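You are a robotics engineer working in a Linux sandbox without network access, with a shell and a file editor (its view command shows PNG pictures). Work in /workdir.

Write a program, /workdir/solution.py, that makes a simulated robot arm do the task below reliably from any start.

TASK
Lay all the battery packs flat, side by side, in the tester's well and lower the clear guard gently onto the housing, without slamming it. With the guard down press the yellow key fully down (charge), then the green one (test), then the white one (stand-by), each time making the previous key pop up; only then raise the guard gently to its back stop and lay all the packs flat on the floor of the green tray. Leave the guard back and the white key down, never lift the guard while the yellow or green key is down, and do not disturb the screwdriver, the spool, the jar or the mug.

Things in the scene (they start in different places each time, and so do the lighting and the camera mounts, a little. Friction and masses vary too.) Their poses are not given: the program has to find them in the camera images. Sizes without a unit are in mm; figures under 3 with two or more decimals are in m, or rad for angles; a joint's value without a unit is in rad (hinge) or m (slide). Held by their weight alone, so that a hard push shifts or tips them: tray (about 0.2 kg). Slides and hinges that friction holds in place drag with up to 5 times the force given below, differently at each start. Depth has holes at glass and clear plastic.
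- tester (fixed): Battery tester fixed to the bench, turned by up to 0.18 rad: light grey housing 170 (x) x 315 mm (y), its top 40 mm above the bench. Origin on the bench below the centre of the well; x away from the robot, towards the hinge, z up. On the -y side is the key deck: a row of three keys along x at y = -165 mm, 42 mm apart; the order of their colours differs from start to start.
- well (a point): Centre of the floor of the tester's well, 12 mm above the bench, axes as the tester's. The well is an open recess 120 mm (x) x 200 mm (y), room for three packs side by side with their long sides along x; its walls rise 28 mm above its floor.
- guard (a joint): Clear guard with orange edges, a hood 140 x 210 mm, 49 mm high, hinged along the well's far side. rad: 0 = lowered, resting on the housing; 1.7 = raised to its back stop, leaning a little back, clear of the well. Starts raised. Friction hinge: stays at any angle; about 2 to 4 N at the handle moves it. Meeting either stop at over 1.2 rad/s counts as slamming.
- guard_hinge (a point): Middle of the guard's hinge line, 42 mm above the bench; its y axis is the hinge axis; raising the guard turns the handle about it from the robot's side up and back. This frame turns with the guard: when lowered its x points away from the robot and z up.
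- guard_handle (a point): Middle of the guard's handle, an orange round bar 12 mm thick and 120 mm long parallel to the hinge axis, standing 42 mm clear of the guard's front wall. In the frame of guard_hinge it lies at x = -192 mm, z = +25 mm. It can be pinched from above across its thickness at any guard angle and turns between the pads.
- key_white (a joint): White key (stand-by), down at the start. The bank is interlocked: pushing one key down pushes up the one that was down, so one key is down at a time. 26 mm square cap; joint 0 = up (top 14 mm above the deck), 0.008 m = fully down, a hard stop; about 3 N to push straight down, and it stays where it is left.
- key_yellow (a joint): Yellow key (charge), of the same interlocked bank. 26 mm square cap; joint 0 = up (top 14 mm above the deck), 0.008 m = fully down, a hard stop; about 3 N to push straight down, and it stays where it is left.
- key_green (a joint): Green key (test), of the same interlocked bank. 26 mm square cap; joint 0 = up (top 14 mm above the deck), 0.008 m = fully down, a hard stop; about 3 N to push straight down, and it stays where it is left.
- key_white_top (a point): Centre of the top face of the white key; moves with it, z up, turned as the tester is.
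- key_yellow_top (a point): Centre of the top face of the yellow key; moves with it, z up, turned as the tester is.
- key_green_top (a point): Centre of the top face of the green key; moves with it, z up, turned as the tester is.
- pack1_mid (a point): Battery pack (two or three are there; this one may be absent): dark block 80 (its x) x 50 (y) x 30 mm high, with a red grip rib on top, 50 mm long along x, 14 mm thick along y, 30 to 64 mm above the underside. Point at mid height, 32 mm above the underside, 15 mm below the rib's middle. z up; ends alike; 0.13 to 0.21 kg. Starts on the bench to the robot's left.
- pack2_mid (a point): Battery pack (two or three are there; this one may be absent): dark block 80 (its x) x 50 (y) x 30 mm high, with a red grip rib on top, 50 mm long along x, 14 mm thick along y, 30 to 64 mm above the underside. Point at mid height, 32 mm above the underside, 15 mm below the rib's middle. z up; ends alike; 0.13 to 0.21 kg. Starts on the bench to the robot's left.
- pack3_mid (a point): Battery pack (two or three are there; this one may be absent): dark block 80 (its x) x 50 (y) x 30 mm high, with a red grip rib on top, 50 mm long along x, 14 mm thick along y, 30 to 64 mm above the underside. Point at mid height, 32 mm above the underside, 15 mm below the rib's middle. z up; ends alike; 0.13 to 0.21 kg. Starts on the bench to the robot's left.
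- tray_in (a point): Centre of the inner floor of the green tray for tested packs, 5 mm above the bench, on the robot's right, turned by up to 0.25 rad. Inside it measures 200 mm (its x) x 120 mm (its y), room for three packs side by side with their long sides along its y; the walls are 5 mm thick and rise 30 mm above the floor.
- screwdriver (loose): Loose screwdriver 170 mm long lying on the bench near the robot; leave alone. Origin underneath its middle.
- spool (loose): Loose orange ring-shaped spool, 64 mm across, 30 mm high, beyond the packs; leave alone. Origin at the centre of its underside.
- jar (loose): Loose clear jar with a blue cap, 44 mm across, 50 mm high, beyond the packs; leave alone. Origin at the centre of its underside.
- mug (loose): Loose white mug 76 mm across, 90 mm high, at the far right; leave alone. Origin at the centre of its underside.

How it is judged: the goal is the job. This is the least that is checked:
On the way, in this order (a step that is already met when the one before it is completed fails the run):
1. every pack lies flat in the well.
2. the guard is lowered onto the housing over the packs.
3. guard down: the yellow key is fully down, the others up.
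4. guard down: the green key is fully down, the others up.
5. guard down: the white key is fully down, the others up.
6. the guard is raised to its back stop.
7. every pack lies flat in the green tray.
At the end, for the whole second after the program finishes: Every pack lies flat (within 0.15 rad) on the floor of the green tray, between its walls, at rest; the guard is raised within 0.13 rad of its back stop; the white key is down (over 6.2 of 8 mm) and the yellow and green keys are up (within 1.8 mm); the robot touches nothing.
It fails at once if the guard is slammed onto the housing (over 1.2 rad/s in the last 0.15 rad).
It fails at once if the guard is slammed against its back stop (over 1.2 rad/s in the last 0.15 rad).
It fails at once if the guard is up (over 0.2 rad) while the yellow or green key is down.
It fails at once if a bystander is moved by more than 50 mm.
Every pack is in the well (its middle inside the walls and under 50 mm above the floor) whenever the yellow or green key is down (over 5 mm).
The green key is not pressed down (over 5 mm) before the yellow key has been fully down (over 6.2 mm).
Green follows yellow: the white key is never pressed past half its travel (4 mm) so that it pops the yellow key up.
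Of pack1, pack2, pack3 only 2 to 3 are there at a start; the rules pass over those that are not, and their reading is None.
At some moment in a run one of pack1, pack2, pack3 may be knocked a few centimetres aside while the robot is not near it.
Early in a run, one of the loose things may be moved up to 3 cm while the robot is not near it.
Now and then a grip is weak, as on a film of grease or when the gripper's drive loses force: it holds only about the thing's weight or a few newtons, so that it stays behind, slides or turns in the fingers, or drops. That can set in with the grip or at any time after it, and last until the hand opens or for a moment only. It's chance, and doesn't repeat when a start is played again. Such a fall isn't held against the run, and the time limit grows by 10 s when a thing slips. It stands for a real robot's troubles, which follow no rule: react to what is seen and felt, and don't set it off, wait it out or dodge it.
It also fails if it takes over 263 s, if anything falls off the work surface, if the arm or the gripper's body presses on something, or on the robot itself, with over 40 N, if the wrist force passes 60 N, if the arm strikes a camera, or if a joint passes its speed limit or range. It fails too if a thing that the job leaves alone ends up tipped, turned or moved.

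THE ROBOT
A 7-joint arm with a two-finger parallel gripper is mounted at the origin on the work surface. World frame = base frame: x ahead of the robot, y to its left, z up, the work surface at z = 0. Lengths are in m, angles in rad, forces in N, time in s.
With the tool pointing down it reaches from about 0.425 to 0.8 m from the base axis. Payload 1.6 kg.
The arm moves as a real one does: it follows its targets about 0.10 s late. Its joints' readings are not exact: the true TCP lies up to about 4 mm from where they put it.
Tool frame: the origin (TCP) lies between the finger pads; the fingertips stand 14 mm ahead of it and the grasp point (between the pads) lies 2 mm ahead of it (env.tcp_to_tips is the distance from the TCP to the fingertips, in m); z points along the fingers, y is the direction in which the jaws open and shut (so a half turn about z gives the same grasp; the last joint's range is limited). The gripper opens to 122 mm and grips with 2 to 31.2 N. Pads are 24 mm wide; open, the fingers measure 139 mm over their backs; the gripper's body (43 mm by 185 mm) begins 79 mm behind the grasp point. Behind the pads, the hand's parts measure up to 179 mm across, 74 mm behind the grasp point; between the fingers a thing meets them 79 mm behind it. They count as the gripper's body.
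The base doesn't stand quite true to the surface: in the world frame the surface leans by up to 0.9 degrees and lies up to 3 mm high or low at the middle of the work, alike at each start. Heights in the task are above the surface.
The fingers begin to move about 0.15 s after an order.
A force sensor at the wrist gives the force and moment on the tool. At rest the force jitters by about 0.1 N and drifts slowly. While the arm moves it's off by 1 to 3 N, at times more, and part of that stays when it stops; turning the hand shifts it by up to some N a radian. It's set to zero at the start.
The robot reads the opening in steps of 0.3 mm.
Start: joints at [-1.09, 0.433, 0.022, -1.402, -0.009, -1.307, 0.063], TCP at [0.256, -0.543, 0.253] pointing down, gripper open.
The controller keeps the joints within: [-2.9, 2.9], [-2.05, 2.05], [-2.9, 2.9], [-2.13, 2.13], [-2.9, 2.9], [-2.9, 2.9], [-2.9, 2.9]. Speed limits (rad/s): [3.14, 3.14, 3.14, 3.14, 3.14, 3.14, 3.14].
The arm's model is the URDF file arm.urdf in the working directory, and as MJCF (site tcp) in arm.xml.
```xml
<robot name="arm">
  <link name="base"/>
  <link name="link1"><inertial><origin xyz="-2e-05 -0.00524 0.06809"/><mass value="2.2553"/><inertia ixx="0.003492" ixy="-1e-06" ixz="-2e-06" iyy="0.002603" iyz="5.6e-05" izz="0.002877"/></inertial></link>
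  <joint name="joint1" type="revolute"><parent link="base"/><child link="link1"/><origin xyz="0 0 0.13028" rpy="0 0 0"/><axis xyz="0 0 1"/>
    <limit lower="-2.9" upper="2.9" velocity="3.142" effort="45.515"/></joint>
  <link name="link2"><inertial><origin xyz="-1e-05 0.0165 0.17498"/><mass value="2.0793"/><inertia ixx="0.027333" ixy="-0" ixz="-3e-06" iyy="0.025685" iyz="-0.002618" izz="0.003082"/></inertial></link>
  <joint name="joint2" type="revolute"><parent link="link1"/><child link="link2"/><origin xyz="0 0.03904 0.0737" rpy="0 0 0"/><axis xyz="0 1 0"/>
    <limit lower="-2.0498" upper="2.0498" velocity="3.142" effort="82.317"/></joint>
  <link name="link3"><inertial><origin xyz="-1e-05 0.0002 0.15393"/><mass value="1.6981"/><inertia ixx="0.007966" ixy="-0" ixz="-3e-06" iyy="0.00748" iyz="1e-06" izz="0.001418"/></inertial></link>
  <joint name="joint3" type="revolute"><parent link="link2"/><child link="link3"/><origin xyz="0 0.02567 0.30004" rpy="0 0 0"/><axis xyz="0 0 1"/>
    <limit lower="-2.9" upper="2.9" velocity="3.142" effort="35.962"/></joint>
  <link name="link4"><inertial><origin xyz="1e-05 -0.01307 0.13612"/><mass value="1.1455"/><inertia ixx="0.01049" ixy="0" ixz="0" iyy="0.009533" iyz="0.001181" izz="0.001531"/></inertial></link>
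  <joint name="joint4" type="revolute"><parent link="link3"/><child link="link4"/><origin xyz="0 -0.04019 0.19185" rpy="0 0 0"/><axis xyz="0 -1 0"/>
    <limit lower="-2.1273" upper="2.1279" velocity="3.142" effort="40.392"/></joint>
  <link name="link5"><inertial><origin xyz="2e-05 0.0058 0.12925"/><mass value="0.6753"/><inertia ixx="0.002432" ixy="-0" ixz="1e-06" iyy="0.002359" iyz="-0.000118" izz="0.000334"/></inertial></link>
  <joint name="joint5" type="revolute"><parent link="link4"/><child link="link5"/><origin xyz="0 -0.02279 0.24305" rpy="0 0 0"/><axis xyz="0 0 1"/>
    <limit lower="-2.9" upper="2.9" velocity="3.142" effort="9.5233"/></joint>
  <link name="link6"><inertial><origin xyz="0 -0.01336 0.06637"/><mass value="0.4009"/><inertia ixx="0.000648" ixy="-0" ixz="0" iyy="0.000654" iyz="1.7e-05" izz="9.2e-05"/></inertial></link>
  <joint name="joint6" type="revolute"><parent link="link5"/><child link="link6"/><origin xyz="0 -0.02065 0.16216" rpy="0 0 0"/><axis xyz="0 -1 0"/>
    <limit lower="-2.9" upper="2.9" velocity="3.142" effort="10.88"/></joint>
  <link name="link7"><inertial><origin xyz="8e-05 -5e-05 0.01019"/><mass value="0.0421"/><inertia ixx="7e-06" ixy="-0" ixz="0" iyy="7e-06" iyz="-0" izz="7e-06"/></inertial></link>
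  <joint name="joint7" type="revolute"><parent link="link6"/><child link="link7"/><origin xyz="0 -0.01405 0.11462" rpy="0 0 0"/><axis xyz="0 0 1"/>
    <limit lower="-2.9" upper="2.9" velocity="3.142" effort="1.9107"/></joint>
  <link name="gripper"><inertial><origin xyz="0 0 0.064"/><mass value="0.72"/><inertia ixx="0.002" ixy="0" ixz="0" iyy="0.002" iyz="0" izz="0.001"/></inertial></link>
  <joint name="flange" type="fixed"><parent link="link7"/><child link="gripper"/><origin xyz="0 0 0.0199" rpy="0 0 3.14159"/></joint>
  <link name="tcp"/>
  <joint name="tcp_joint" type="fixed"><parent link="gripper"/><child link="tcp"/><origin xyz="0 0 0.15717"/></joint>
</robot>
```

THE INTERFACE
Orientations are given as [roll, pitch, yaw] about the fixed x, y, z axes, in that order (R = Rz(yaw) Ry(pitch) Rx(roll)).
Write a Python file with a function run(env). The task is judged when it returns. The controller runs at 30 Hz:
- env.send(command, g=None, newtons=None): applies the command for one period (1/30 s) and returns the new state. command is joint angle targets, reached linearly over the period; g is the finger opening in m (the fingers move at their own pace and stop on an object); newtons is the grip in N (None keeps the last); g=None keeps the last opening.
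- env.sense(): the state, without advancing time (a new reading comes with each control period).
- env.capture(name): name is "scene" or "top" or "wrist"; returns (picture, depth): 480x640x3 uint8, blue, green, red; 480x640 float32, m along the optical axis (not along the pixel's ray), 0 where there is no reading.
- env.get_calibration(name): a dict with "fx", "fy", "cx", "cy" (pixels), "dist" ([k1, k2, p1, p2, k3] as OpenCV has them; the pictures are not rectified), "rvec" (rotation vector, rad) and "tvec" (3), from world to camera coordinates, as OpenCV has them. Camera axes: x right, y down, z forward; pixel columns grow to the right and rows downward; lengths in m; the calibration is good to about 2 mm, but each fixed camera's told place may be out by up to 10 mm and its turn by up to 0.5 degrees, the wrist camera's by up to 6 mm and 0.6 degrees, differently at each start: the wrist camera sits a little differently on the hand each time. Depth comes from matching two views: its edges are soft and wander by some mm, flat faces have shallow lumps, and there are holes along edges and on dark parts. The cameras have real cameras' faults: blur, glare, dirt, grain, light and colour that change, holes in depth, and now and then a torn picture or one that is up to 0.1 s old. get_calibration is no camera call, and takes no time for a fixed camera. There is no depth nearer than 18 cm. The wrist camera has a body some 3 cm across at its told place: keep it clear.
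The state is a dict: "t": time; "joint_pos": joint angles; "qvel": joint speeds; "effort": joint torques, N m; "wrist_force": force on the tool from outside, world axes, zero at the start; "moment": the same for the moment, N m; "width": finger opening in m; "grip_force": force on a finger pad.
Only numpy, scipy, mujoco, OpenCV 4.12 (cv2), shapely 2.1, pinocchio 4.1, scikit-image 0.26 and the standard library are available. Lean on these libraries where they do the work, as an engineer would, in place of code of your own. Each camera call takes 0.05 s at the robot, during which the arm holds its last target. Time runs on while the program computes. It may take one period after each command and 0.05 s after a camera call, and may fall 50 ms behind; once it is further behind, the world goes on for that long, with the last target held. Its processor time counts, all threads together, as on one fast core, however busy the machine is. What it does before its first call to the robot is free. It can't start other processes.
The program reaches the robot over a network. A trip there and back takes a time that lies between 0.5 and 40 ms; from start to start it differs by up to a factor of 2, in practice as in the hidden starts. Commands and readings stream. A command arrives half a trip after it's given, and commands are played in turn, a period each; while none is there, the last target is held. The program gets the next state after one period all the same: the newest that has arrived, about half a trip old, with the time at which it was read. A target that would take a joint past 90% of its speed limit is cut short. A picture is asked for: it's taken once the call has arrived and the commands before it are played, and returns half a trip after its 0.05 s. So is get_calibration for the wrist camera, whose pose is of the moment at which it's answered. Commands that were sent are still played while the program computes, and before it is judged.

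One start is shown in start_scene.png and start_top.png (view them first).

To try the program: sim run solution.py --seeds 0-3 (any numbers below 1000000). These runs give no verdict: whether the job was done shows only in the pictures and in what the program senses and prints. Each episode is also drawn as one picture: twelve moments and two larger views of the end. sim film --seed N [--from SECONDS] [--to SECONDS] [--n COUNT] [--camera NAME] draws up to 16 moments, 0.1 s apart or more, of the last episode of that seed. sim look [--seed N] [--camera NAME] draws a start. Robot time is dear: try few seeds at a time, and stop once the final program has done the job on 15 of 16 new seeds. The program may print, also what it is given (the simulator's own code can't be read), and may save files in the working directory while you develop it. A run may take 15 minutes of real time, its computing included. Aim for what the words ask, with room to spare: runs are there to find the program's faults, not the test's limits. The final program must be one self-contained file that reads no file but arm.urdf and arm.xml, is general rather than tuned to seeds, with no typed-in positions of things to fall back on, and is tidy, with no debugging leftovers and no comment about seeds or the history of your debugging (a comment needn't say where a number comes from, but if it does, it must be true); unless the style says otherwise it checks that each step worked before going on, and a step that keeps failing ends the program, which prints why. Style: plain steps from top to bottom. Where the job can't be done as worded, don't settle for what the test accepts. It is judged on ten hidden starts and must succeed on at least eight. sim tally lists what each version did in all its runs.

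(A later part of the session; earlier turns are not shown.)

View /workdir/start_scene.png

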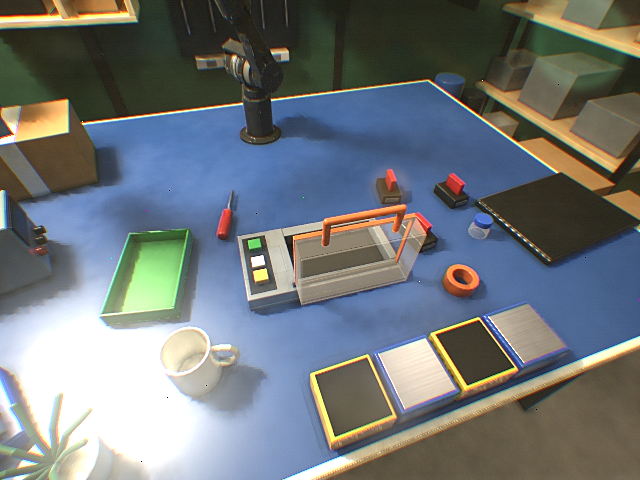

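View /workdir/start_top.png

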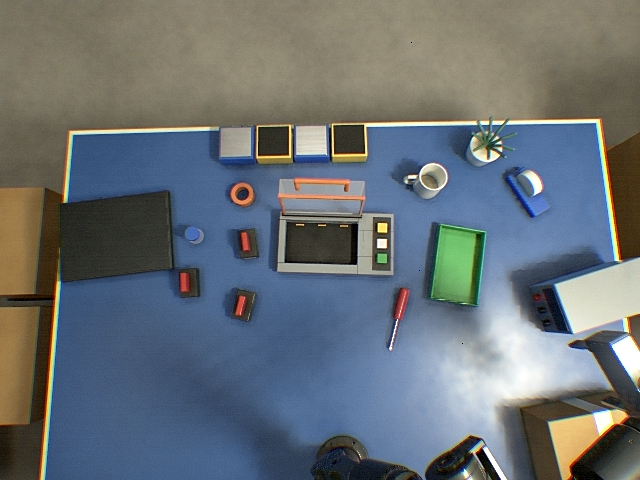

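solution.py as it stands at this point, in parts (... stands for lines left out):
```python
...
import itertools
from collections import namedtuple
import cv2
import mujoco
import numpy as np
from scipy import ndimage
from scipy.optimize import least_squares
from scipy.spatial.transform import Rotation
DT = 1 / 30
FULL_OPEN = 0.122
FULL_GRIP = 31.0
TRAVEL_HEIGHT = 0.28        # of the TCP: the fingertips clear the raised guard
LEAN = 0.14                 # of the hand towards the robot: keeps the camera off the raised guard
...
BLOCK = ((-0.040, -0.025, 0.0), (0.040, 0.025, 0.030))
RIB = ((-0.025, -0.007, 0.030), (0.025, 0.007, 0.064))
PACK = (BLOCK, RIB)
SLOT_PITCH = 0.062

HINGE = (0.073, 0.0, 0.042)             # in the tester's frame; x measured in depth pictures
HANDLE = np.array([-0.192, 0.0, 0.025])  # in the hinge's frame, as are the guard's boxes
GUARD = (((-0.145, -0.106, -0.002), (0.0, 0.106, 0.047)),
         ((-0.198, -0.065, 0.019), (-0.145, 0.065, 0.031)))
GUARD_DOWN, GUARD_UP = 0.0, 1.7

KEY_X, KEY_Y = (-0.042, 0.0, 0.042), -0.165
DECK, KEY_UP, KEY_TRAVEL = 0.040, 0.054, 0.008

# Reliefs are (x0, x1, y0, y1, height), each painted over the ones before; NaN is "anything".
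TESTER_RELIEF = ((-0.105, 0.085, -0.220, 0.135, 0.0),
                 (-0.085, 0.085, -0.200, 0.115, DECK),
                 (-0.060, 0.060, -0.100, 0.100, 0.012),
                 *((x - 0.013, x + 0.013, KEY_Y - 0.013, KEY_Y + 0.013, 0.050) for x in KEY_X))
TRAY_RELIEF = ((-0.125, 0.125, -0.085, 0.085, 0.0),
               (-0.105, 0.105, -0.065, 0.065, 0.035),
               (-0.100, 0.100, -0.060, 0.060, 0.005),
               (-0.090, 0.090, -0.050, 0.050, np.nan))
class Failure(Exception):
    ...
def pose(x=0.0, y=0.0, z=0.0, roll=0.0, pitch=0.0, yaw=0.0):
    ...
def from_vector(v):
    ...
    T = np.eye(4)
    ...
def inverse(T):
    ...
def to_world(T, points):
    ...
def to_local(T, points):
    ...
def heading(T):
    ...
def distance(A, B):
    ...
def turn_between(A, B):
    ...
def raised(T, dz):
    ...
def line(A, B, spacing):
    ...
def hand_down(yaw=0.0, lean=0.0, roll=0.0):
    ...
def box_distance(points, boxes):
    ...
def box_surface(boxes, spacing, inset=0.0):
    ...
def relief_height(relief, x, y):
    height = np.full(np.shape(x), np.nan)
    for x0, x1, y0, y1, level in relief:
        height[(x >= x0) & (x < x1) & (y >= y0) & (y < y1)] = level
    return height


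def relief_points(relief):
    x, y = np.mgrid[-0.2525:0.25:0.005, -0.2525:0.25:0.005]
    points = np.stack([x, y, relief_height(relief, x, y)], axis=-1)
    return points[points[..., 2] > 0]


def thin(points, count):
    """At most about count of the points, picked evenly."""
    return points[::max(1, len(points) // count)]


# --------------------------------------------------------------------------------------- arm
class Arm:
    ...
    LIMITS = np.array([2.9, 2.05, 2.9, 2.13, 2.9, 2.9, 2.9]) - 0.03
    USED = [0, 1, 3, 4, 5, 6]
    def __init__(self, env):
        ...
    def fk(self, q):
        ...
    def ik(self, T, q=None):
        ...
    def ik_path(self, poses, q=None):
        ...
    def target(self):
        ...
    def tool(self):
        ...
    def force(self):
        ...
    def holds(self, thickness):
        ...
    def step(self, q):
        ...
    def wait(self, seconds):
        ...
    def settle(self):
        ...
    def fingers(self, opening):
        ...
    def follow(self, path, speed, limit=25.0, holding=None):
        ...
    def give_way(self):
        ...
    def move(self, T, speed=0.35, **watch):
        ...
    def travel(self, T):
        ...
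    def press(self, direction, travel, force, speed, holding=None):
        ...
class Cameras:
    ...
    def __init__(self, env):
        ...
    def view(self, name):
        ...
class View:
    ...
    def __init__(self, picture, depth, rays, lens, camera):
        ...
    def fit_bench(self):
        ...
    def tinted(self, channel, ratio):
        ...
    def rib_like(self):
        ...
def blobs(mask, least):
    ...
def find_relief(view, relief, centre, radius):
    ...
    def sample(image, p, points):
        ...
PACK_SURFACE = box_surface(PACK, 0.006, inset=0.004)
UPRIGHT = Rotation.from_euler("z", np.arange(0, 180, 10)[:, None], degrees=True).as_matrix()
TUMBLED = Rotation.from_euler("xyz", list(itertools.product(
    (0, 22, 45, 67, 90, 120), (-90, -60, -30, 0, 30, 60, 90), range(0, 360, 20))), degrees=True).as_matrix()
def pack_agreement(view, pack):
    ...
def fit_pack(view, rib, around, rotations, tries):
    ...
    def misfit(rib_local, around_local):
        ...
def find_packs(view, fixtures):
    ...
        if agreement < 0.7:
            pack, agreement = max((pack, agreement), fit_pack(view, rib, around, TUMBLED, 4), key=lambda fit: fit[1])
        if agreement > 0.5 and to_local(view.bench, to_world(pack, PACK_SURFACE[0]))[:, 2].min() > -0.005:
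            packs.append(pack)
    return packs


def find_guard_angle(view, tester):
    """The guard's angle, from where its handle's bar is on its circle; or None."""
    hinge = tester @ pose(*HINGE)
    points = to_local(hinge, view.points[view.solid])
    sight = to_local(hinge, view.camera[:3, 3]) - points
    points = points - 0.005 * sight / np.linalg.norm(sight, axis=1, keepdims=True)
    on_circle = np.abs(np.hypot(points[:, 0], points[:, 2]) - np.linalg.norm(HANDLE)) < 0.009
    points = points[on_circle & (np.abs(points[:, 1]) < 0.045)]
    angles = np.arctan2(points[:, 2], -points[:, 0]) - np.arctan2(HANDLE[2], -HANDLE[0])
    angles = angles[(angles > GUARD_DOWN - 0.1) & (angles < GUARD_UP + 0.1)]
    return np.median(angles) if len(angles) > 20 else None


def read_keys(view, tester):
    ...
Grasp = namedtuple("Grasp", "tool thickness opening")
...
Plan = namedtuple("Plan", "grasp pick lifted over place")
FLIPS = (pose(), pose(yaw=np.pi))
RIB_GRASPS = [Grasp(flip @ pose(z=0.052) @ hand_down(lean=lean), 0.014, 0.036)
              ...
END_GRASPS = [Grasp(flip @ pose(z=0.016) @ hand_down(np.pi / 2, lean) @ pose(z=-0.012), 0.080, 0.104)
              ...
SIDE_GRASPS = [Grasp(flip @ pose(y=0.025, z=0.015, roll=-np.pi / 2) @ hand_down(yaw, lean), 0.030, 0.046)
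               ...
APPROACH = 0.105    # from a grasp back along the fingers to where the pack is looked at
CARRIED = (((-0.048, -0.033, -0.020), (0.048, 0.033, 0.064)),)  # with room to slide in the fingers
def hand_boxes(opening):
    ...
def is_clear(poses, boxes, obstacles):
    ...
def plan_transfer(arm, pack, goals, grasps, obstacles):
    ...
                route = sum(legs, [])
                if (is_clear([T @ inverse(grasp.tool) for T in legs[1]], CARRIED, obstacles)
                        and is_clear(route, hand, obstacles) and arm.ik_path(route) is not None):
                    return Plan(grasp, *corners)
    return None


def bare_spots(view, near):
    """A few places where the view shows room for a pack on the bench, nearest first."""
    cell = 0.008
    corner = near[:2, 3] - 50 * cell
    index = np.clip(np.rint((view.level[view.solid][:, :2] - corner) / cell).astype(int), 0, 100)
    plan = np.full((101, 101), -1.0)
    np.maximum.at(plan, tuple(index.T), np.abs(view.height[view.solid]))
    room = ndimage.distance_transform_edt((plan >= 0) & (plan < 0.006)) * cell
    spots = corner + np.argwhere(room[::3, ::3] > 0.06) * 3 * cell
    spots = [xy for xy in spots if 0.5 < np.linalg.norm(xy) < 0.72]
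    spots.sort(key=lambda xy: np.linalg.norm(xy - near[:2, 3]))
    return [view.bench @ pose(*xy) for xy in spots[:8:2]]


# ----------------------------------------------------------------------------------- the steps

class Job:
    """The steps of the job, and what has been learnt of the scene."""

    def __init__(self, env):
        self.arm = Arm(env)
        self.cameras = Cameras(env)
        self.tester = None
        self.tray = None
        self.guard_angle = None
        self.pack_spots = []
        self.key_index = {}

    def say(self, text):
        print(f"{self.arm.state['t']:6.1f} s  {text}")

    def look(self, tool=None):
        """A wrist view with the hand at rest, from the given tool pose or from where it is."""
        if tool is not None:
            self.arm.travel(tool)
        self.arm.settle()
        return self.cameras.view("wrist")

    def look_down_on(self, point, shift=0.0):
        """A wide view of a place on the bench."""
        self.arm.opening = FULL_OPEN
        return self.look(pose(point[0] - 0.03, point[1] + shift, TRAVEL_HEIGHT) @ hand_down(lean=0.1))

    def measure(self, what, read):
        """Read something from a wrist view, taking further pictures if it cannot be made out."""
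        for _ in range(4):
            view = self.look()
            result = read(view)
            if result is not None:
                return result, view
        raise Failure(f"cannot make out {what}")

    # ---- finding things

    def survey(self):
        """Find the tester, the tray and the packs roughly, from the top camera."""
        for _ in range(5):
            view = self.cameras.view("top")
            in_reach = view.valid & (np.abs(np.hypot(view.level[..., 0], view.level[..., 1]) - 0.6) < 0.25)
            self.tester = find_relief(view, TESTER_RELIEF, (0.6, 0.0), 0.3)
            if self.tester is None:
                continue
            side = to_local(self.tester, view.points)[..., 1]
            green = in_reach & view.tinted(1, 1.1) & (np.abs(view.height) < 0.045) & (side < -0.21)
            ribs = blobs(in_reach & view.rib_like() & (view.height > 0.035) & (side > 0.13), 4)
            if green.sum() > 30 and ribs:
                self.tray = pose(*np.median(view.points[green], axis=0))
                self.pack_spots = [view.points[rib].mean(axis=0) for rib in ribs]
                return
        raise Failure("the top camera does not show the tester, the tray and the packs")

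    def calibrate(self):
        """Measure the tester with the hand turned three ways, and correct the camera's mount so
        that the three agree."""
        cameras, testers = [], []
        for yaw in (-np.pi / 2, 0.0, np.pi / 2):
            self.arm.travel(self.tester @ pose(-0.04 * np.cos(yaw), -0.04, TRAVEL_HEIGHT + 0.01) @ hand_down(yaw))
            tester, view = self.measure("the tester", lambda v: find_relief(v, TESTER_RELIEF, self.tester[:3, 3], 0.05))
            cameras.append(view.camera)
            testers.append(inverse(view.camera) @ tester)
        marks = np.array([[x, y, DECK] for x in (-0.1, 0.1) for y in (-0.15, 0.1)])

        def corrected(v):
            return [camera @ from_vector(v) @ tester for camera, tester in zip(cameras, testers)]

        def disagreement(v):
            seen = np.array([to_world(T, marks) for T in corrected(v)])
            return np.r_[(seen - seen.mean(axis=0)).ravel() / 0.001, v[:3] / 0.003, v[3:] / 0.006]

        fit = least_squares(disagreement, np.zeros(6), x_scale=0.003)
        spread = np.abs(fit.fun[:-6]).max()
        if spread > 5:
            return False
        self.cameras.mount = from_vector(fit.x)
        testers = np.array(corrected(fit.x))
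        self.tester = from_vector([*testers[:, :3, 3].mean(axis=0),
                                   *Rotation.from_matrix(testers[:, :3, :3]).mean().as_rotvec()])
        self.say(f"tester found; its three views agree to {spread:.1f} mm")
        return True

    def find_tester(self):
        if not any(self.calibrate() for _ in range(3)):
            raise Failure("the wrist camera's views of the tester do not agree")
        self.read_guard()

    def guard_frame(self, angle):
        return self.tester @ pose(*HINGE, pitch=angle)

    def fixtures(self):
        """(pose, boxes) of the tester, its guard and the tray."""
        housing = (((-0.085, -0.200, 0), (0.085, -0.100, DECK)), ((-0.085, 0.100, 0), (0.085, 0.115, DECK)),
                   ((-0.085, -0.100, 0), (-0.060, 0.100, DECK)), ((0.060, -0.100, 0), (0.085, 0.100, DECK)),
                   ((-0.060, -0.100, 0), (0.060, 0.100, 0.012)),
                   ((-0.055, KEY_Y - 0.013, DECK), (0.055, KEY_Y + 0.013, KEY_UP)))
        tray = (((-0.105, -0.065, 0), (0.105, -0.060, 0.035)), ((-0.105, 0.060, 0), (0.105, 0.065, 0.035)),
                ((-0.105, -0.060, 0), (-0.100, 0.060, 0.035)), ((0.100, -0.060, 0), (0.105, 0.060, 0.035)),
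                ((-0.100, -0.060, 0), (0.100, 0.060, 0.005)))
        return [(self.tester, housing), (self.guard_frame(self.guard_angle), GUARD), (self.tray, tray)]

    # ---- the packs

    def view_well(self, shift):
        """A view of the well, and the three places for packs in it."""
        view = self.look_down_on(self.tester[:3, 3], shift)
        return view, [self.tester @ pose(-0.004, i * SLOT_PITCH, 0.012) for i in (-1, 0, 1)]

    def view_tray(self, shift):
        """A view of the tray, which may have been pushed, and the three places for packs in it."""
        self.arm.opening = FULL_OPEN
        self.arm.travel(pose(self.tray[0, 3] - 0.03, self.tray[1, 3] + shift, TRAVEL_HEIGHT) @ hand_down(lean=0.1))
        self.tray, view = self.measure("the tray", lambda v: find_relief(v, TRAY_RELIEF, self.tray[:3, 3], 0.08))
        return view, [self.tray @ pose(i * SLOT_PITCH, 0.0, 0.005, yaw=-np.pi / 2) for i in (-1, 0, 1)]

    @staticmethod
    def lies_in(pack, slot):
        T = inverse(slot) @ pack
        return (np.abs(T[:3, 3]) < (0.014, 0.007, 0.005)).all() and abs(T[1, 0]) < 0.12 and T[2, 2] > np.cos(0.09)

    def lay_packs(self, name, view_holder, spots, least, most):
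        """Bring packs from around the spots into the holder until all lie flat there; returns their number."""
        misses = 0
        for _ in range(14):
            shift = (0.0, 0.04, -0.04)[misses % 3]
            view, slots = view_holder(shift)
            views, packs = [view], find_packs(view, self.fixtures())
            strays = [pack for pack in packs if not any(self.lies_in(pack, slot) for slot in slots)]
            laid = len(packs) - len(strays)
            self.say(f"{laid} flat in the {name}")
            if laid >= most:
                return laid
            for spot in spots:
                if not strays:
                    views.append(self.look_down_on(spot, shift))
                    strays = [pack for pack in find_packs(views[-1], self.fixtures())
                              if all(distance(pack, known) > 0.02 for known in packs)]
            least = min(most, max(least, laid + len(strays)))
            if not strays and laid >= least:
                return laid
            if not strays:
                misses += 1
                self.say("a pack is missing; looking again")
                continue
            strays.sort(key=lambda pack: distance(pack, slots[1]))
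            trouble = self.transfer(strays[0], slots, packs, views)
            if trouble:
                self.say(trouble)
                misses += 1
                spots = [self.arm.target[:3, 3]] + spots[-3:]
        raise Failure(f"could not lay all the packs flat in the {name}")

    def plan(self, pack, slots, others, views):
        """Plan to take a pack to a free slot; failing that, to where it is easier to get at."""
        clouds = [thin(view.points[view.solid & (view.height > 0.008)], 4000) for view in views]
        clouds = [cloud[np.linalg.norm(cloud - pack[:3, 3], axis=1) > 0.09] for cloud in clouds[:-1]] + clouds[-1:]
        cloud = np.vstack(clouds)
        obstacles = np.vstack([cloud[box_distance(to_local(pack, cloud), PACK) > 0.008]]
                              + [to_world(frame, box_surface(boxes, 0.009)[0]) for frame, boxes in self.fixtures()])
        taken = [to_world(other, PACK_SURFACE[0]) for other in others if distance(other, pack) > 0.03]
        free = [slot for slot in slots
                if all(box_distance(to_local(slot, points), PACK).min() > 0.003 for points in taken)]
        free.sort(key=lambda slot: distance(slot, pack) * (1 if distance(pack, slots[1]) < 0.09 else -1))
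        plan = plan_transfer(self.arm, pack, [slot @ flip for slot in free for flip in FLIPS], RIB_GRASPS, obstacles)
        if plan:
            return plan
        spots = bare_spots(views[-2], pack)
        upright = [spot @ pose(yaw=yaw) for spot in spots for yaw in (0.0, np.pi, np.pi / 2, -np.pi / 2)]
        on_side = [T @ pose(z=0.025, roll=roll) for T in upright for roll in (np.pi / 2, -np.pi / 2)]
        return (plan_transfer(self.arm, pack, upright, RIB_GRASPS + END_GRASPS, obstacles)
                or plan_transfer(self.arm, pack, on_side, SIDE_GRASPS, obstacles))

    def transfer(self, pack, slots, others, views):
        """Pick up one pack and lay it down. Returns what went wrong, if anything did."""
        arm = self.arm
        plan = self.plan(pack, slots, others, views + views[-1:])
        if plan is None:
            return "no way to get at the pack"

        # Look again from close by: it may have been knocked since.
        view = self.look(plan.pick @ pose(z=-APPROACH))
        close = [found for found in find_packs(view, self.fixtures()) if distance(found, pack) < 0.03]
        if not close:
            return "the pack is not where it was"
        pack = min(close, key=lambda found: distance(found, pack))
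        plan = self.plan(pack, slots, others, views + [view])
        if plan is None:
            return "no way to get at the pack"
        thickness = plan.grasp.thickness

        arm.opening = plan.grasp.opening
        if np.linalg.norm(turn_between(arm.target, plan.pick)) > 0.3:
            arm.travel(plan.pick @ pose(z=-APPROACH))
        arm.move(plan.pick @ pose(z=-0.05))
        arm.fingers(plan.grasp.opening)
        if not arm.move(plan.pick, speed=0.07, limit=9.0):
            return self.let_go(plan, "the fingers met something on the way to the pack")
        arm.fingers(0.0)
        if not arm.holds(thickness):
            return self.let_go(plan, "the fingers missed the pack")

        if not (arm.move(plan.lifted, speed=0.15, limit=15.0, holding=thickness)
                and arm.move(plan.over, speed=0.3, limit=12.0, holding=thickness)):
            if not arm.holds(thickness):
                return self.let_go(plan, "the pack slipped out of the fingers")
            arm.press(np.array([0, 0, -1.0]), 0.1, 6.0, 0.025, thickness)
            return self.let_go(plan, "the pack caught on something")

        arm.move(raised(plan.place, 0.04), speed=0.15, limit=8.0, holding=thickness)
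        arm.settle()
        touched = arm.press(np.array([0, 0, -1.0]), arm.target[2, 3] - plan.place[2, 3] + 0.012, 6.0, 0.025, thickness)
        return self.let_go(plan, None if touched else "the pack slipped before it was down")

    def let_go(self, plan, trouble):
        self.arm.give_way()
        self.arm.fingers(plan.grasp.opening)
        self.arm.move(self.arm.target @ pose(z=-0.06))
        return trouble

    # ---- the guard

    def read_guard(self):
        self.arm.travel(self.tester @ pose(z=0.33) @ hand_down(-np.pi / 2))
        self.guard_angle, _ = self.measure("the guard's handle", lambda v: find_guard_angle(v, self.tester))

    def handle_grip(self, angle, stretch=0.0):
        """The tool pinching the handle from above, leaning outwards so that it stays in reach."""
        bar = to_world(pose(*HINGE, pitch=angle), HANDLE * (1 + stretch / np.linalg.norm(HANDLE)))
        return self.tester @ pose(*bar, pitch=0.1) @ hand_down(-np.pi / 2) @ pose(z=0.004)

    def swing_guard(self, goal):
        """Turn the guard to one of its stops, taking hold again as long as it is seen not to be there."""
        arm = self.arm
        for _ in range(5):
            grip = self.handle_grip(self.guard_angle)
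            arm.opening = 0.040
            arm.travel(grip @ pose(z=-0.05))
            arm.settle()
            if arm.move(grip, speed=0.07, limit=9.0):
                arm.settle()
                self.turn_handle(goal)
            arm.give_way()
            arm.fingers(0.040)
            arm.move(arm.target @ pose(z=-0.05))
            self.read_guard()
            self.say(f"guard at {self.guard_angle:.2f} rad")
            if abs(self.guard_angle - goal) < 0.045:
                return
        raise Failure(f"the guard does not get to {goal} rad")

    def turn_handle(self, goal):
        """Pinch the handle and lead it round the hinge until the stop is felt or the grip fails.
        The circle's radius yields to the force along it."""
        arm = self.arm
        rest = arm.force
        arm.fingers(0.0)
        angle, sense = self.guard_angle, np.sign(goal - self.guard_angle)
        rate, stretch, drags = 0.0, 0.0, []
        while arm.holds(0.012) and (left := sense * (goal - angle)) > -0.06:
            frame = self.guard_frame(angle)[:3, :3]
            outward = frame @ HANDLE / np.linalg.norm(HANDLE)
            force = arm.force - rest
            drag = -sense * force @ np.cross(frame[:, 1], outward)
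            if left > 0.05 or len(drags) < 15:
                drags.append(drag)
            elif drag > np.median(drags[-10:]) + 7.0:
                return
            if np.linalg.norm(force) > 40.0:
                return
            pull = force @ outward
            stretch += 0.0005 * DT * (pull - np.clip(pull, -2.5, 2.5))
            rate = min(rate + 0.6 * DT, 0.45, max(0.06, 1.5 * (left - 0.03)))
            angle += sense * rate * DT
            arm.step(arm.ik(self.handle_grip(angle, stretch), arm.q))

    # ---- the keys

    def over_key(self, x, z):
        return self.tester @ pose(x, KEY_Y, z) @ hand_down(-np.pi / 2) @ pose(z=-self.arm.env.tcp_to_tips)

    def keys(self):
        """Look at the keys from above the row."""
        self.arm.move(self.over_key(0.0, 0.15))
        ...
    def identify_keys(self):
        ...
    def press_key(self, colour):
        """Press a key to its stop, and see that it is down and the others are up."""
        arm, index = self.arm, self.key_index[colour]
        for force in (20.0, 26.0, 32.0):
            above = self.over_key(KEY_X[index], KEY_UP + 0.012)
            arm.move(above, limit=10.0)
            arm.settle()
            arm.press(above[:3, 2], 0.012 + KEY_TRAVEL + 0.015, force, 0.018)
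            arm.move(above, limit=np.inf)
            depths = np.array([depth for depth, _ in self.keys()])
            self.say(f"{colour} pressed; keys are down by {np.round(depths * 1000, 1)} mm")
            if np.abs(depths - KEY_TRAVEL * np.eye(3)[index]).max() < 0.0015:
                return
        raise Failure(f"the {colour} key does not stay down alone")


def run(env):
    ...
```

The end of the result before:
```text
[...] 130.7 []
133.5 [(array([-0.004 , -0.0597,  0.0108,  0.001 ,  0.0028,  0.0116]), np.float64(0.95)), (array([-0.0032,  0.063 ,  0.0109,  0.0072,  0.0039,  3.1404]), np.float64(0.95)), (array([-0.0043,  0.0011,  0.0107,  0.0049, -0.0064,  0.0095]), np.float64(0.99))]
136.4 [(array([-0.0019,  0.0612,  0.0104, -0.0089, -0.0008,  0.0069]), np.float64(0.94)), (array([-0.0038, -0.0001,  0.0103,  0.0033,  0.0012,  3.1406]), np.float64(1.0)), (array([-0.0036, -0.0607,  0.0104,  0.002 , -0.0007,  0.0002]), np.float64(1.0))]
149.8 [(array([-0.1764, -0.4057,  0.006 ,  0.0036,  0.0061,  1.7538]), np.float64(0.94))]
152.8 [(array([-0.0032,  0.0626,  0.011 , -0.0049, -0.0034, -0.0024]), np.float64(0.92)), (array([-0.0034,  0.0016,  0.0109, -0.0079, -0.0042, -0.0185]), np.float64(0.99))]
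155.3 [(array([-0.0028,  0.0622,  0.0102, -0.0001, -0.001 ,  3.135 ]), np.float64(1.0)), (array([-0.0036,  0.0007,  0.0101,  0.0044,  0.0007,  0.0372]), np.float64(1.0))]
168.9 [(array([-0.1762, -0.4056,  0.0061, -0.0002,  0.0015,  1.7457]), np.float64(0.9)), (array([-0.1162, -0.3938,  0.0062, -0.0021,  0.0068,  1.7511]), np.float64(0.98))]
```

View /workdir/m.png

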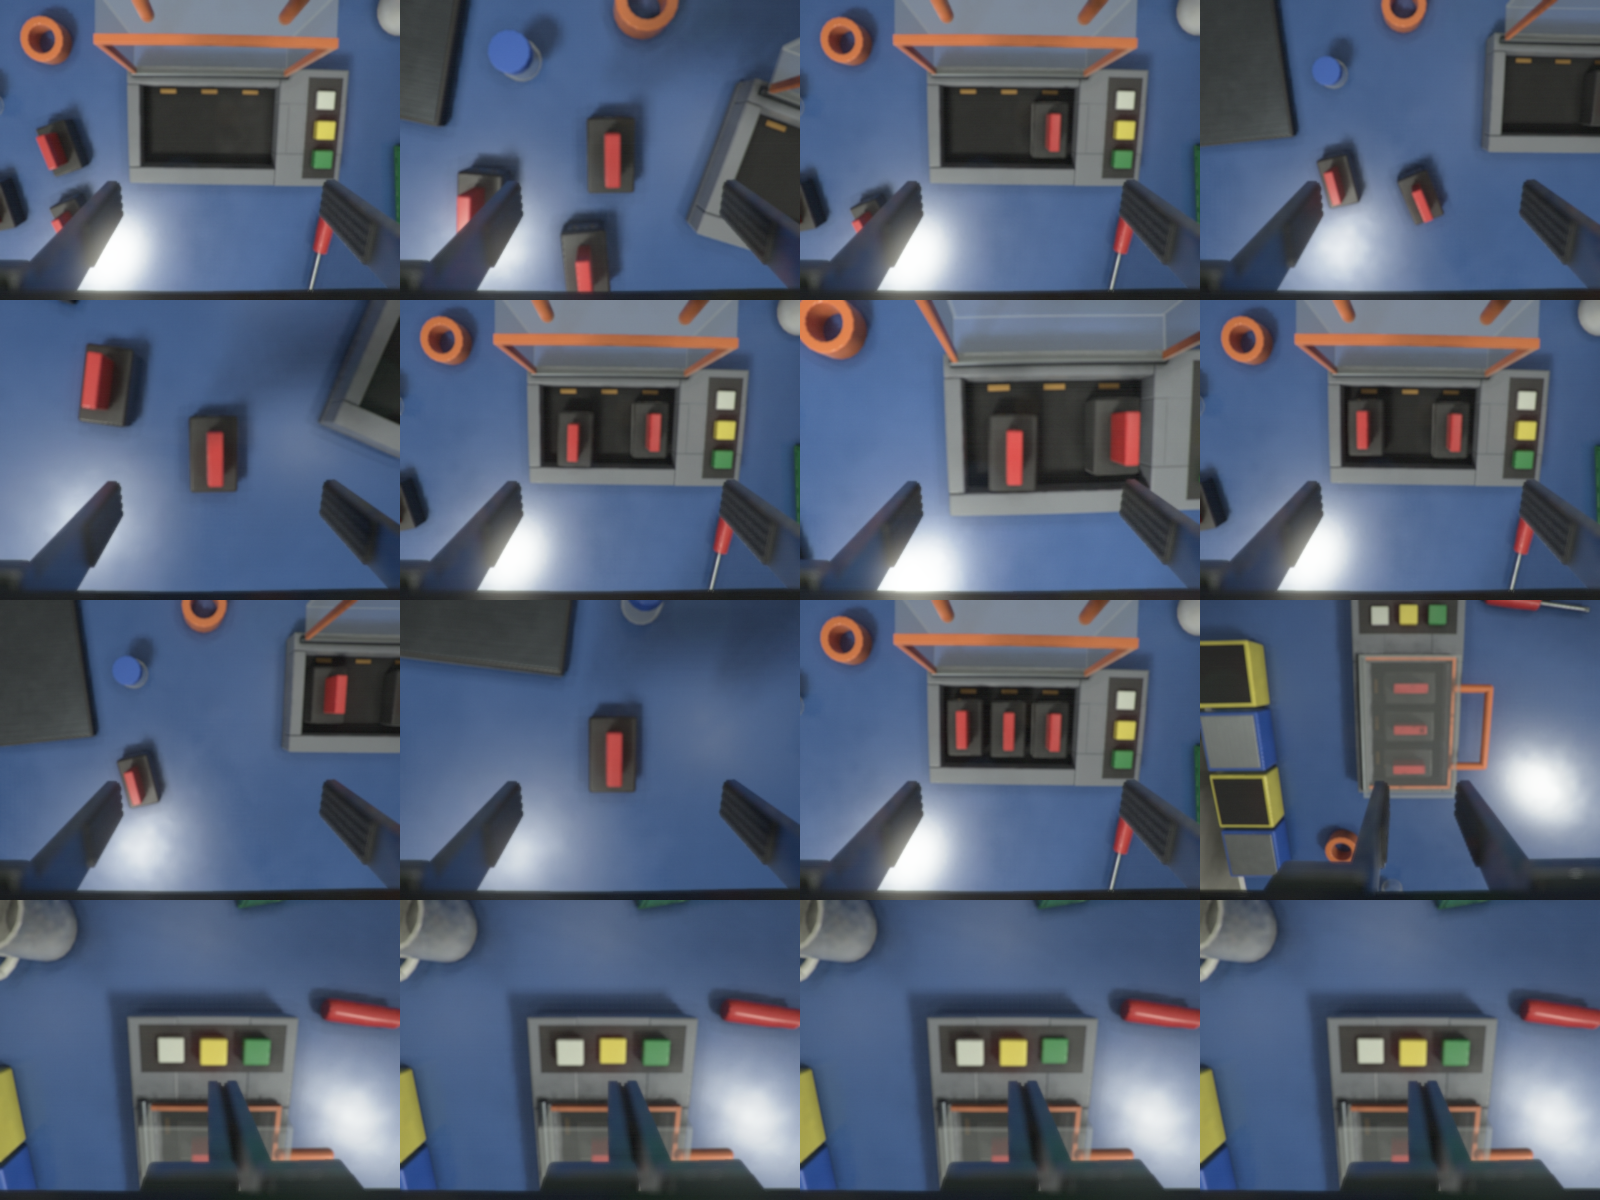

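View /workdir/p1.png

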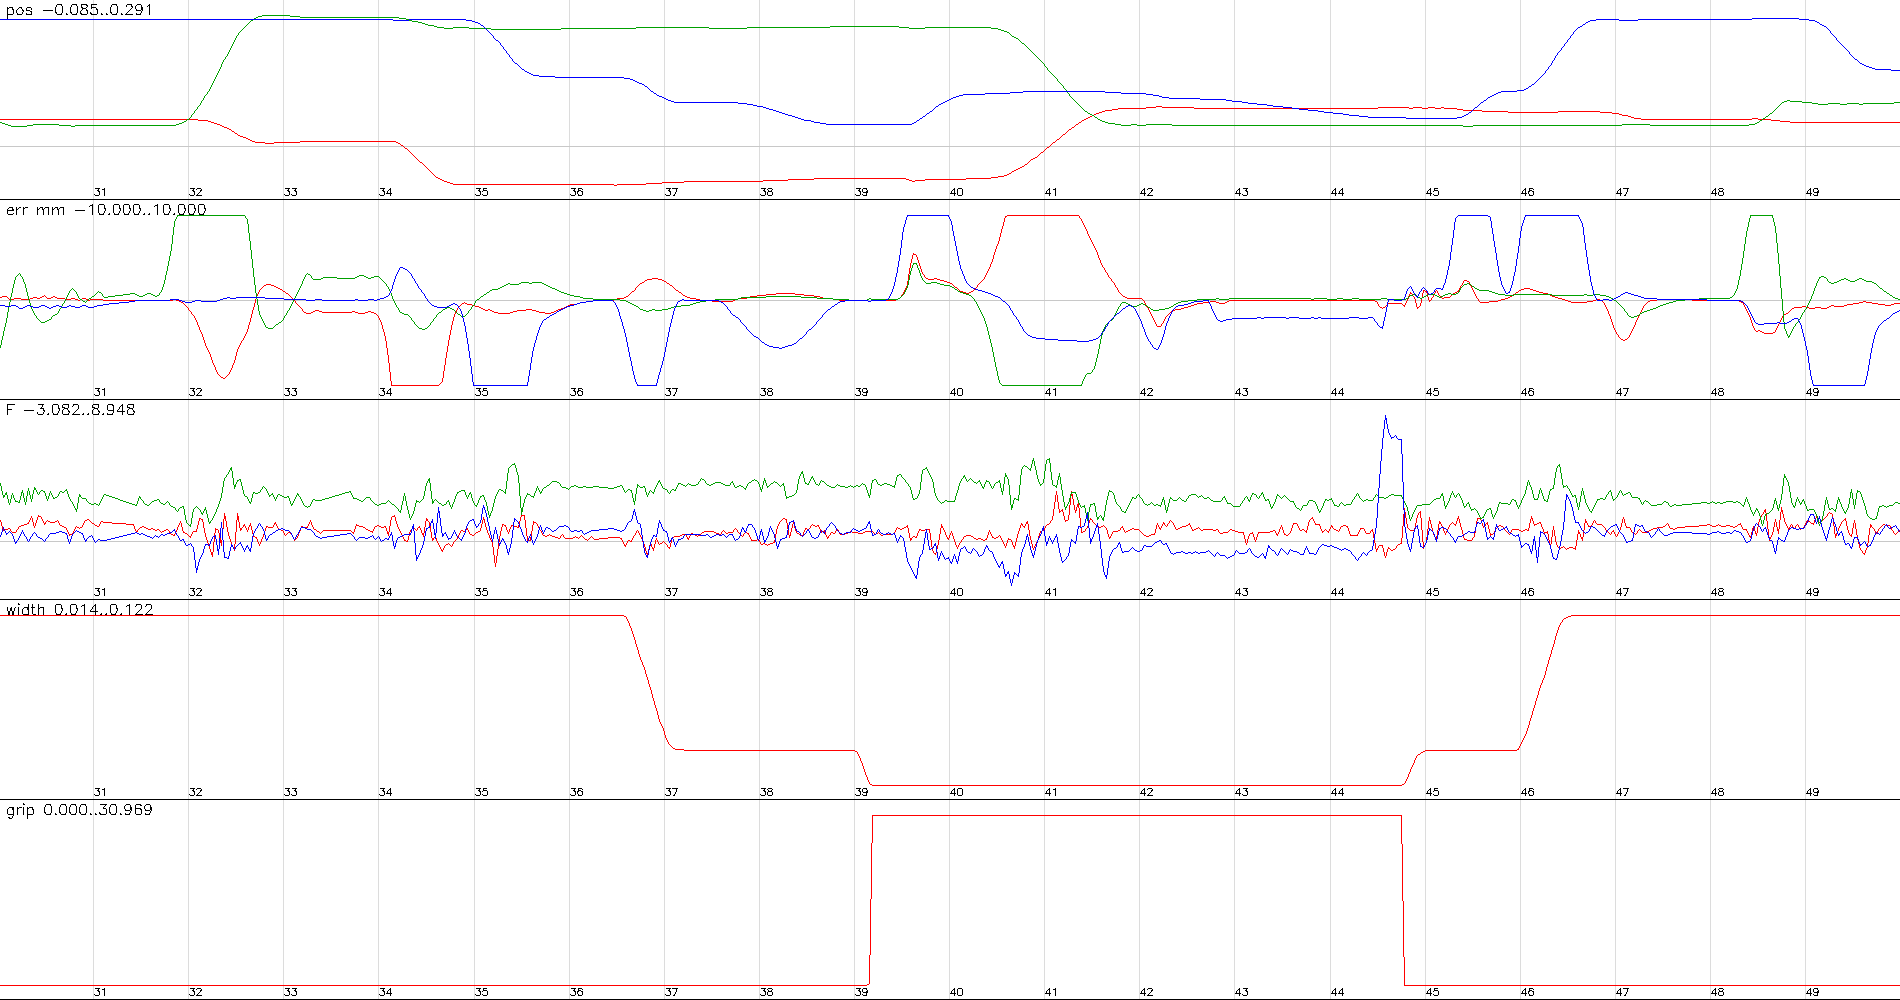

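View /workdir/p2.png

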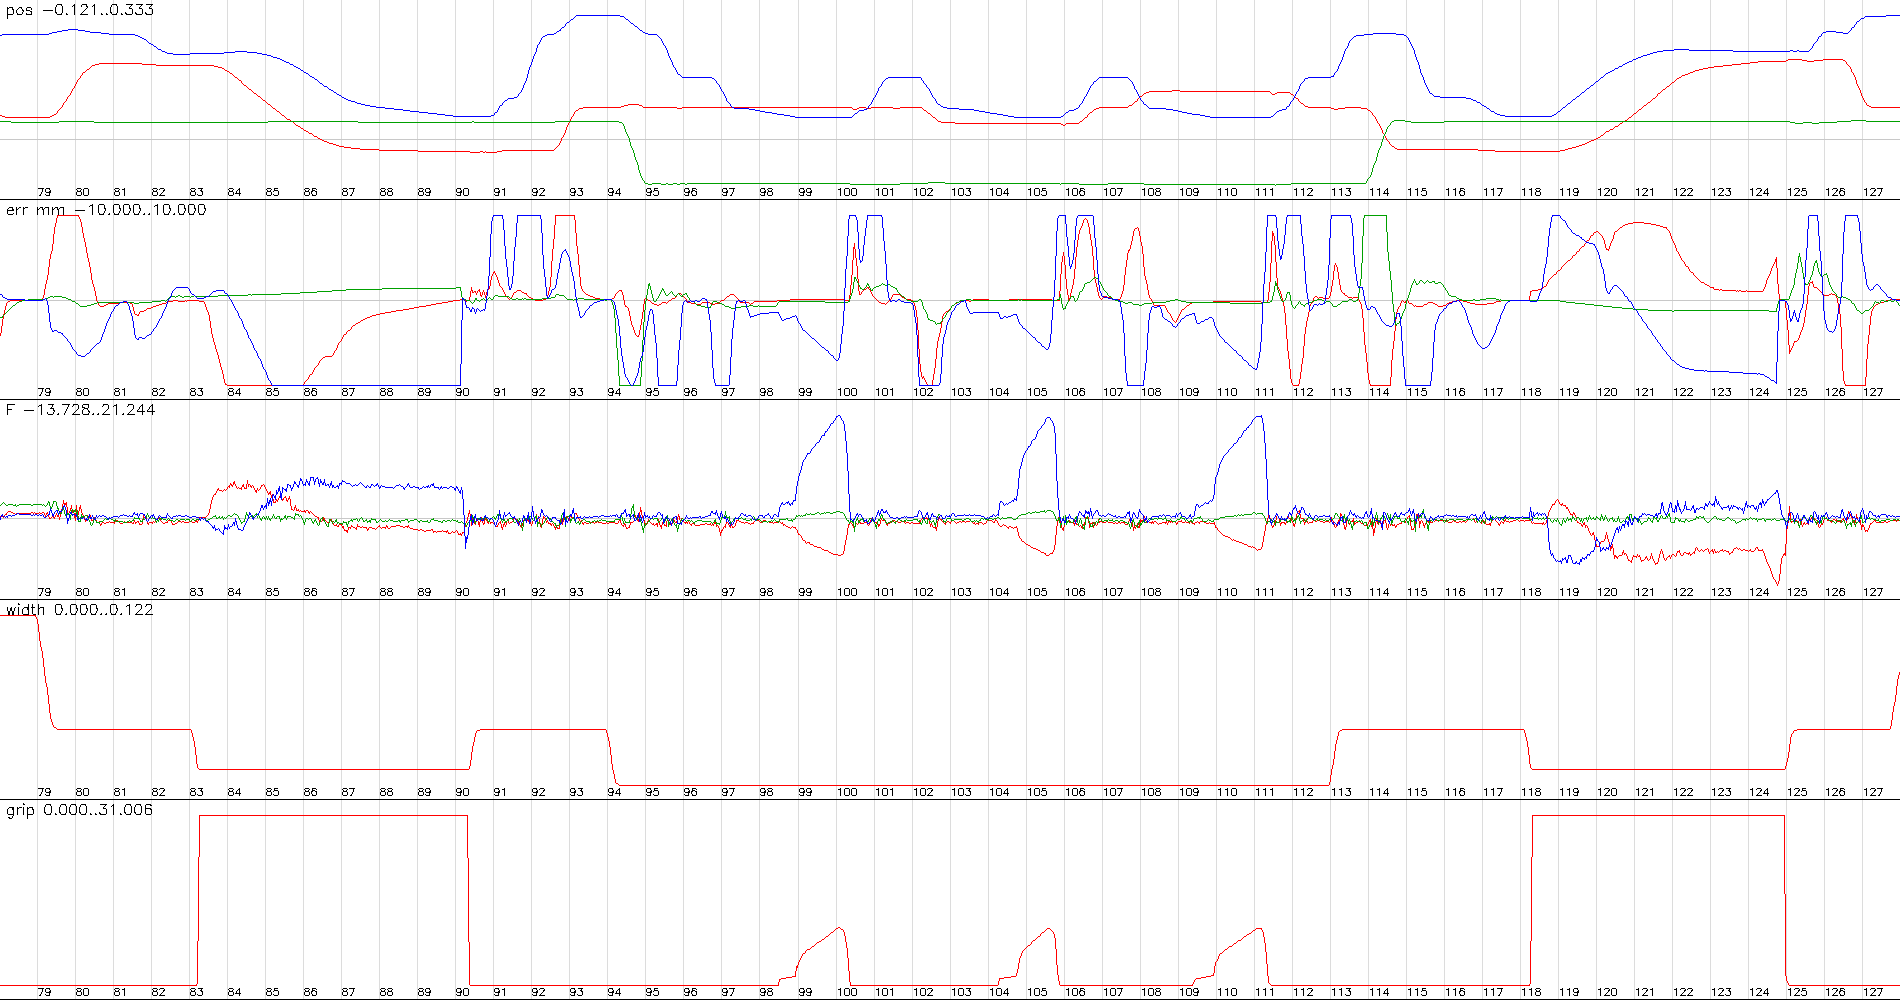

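```bash
cd /workdir; python - <<'E'
s=open('solution.py').read()
a=s.index('    def turn_handle(self, goal):'); b=s.index('    # ---- the keys')
s=s[:a]+'''    def turn_handle(self, goal):
        """Pinch the handle and lead it round the hinge until the stop is felt or the grip fails.
        The arm gives under the hinge's drag, so progress is read from where the tool is, and the
        circle's radius yields to the force along it."""
        arm = self.arm
        rest = arm.force
        arm.fingers(0.0)
        lead, sense = self.guard_angle, np.sign(goal - self.guard_angle)
        rate, stretch, drags = 0.0, 0.0, []
        while arm.holds(HANDLE_THICKNESS):
            angle = handle_angle(to_local(self.guard_frame(0.0), to_world(arm.tool, [0, 0, -HANDLE_DEPTH])))
            left = sense * (goal - angle)
            frame = self.guard_frame(angle)[:3, :3]
            outward = frame @ HANDLE / np.linalg.norm(HANDLE)
            force = arm.force - rest
            drag = -sense * force @ np.cross(frame[:, 1], outward)
            if left > 0.08:
                drags.append(drag)
            at_stop = left <= 0.08 and drag > (np.median(drags[-20:]) + 7.0 if len(drags) > 30 else 25.0)
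            if at_stop or left < -0.06 or np.linalg.norm(force) > 36.0 or abs(lead - angle) > 0.35:
                return
            pull = force @ outward
            stretch += 0.001 * DT * (pull - np.clip(pull, -2.5, 2.5))
            rate = min(rate + 0.6 * DT, 0.45, max(0.08, 1.3 * (left - 0.03)))
            lead += sense * rate * DT
            arm.step(arm.ik(self.handle_grip(lead, stretch), arm.q))

'''+s[b:]
s=s.replace("hand_down(-np.pi / 2) @ pose(z=0.004)","hand_down(-np.pi / 2) @ pose(z=HANDLE_DEPTH)")
s=s.replace("GUARD_DOWN, GUARD_UP = 0.0, 1.7\n","GUARD_DOWN, GUARD_UP = 0.0, 1.7\nHANDLE_THICKNESS = 0.012\nHANDLE_DEPTH = 0.004                    # how far behind the TCP the bar is pinched\n")
s=s.replace('''    angles = np.arctan2(points[:, 2], -points[:, 0]) - np.arctan2(HANDLE[2], -HANDLE[0])
''','''    angles = handle_angle(points)
''')
s=s.replace('''def find_guard_angle(''','''def handle_angle(points):
    """The guard's angle that puts its handle in line with points in the lowered hinge's frame."""
    return np.arctan2(points[..., 2], -points[..., 0]) - np.arctan2(HANDLE[2], -HANDLE[0])


def find_guard_angle(''')
s=s.replace("max() < 0.0015:\n                return\n        raise Failure(f\"the {colour}","max() < 0.002:\n                return\n        raise Failure(f\"the {colour}")
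a=s.index('    @staticmethod\n    def lies_in'); b=s.index('    def plan(self, pack')
s=s[:a]+'''    def lay_packs(self, name, view_holder, spots, least, most):
        """Bring packs from around the spots into the holder until all lie flat there; returns their number."""
        misses, last_trouble = 0, []
        for _ in range(14):
            shift = (0.0, 0.04, -0.04)[misses % 3]
            view, slots = view_holder(shift)
            views, packs = [view], find_packs(view, self.fixtures())
            if sum(lies_flat(pack, slots[1], 0.025, 0.080, 0.3) for pack in packs) >= most:
                self.say(f"all {most} packs lie flat in the {name}")
                return most
            strays = [pack for pack in packs if not any(lies_flat(pack, slot, 0.018, 0.007, 0.12) for slot in slots)]
            laid = len(packs) - len(strays)
            self.say(f"{laid} in place in the {name}")
            for spot in last_trouble + spots:
                if not strays:
                    views.append(self.look_down_on(spot, shift))
                    strays = [pack for pack in find_packs(views[-1], self.fixtures())
                              if not any(lies_flat(pack, slot, 0.025, 0.012, 0.2) for slot in slots)]
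            least = min(most, max(least, laid + len(strays)))
            if not strays and laid >= least:
                return laid
            if strays:
                strays.sort(key=lambda pack: distance(pack, slots[1]))
                trouble = self.transfer(strays[misses // 2 % len(strays)], slots, packs, views)
                last_trouble = [self.arm.target[:3, 3]] if distance(self.arm.target, slots[1]) > 0.16 else []
            else:
                trouble = "a pack is missing"
            misses = misses + 1 if trouble else 0
            if trouble:
                self.say(trouble)
            if misses >= 6:
                break
        raise Failure(f"could not lay all the packs flat in the {name}")

'''+s[b:]
s=s.replace('''def bare_spots(view, near):''','''def lies_flat(pack, place, along, across, turn):
    """Whether the pack lies flat at a place, either end first, within the given tolerances."""
    T = inverse(place) @ pack
    return (np.abs(T[:3, 3]) < (along, across, 0.005)).all() and abs(T[1, 0]) < turn and T[2, 2] > np.cos(0.09)


def bare_spots(view, near):''')
s=s.replace('''def relief_points(relief):
    x, y = np.mgrid[-0.2525:0.25:0.005, -0.2525:0.25:0.005]
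    points = np.stack([x, y, relief_height(relief, x, y)], axis=-1)
    return points[points[..., 2] > 0]


''','')
open('solution.py','w').write(s)
E
cat > wrap.txt <<'E'


_run = run
def run(env):
    import pickle, traceback, time, zlib
    rec = dict(steps=[], views=[]); wall = dict(send=0, cap=0); t00 = time.time()
    class W:
        tcp_to_tips = env.tcp_to_tips
        def sense(s): return env.sense()
        def send(s, q, g=None, n=None):
            g = HOOK(rec, q, g); t = time.time()
            st = env.send(q, g, n); wall['send'] += time.time() - t; rec['steps'].append((np.array(q), g, st)); return st
        def capture(s, n):
            t = time.time(); r = env.capture(n); wall['cap'] += time.time() - t; rec['views'].append(dict(n=n, im=r[0], dp=r[1], t=env.sense()['t'])); return r
        def get_calibration(s, n):
            c = env.get_calibration(n); rec['views'][-1]['c'] = c; return c
    init = Job.__init__
    def spy(self, e): init(self, e); rec['job'] = self
    Job.__init__ = spy
    try: _run(W())
    except Exception: print(traceback.format_exc())
    j = rec.pop('job'); rec.update(tester=j.tester, tray=j.tray, mount=j.cameras.mount)
    name = f"data/r_{int(j.tester[0,3]*1e4)}_{int(j.tester[1,3]*1e4)}"
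    print(name, np.round(j.cameras.mount[:3,3]*1000,1), wall, time.time() - t00, len(rec['views']))
    views = rec.pop('views'); pickle.dump(rec, open(name + '.pkl', 'wb'))
    for i in range(0, len(views), 25): pickle.dump(views[i:i+25], open(name + f'.v{i//25}', 'wb'))
def HOOK(rec, q, g): return g
E
cat solution.py wrap.txt > dev.py; time sim run dev.py --seeds 2-5
```

```text
seed 2: ran (109.37 s, 6.27 s of it while the program computed)
  peaks (forces smoothed over 0.04 s; joint_speed as a share of its limit): {'wrist_N': 8.88, 'joint_speed': 0.58}
  printed:
       8.8 s  tester found; its three views agree to 0.3 mm
      15.4 s  0 in place in the well
      31.5 s  1 in place in the well
      51.4 s  2 in place in the well
      67.6 s  2 in place in the well
      72.2 s  a pack is missing
      74.6 s  2 in place in the well
      79.0 s  a pack is missing
      81.6 s  2 in place in the well
      86.4 s  a pack is missing
      88.8 s  2 in place in the well
      93.4 s  a pack is missing
      95.8 s  2 in place in the well
     100.3 s  a pack is missing
     102.8 s  2 in place in the well
     107.9 s  a pack is missing
     107.9 s  stopped: could not lay all the packs flat in the well
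    data/r_5803_419 [-1.6 -3.7 -0.9] {'send': 205.84834027290344, 'cap': 45.3427197933197} 275.1060721874237 31
seed 3: ran (159.58 s, 3.91 s of it while the program computed)
  peaks (forces smoothed over 0.04 s; joint_speed as a share of its limit): {'wrist_N': 21.8, 'joint_speed': 0.58}
  printed:
       8.5 s  tester found; its three views agree to 0.4 mm
      15.0 s  0 in place in the well
      37.0 s  0 in place in the well
      49.5 s  1 in place in the well
      66.0 s  2 in place in the well
      84.0 s  guard at -0.01 rad
      92.0 s  yellow pressed; keys are down by [0.6 7.5 1.2] mm
      97.4 s  green pressed; keys are down by [8.4 0.5 0.6] mm
     102.7 s  white pressed; keys are down by [0.8 0.6 8.3] mm
     117.1 s  guard at 1.69 rad
     120.2 s  0 in place in the tray
     139.2 s  1 in place in the tray
     157.9 s  all 2 packs lie flat in the tray
     157.9 s  done
    data/r_5623_208 [-1.6  0.5  0.1] {'send': 315.8175401687622, 'cap': 38.82776093482971} 372.6038234233856 27
seed 4: ran (161.76 s, 3.9 s of it while the program computed)
  peaks (forces smoothed over 0.04 s; joint_speed as a share of its limit): {'wrist_N': 21.47, 'joint_speed': 0.58}
  printed:
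       8.9 s  tester found; its three views agree to 0.4 mm
      15.4 s  0 in place in the well
      45.0 s  1 in place in the well
      64.9 s  2 in place in the well
      86.7 s  guard at -0.01 rad
      94.4 s  yellow pressed; keys are down by [8.3 0.7 0.6] mm
      99.5 s  green pressed; keys are down by [0.6 0.7 8.1] mm
     104.2 s  white pressed; keys are down by [0.6 8.4 0.7] mm
     119.0 s  guard at 1.69 rad
     122.0 s  0 in place in the tray
     141.0 s  1 in place in the tray
     160.1 s  all 2 packs lie flat in the tray
     160.1 s  done
    data/r_5722_253 [-1.5  1.5  0.4] {'send': 316.0676989555359, 'cap': 43.88750982284546} 377.51277232170105 30
seed 5: ran (163.93 s, 4.57 s of it while the program computed)
  peaks (forces smoothed over 0.04 s; joint_speed as a share of its limit): {'wrist_N': 21.22, 'joint_speed': 0.58}
  printed:
       8.9 s  tester found; its three views agree to 0.3 mm
      15.4 s  0 in place in the well
      31.5 s  1 in place in the well
      55.2 s  1 in place in the well
      68.8 s  2 in place in the well
      88.2 s  guard at -0.00 rad
      95.9 s  yellow pressed; keys are down by [8.1 0.8 0.5] mm
     101.0 s  green pressed; keys are down by [0.6 0.8 8.2] mm
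     105.8 s  white pressed; keys are down by [0.6 8.5 0.6] mm
     120.8 s  guard at 1.69 rad
     124.0 s  0 in place in the tray
     143.3 s  1 in place in the tray
     162.2 s  all 2 packs lie flat in the tray
     162.2 s  done
    data/r_5877_434 [-2.6  3.7  1. ] {'send': 325.89642000198364, 'cap': 39.11943984031677} 386.1597857475281 28
seed 2 drawn, picture: /workdir/pics/film_9_2.png
seed 3 drawn, picture: /workdir/pics/film_9_3.png
seed 4 drawn, picture: /workdir/pics/film_9_4.png
seed 5 drawn, picture: /workdir/pics/film_9_5.png
4 run

real	6m39.668s
user	0m0.035s
sys	0m0.032s
```

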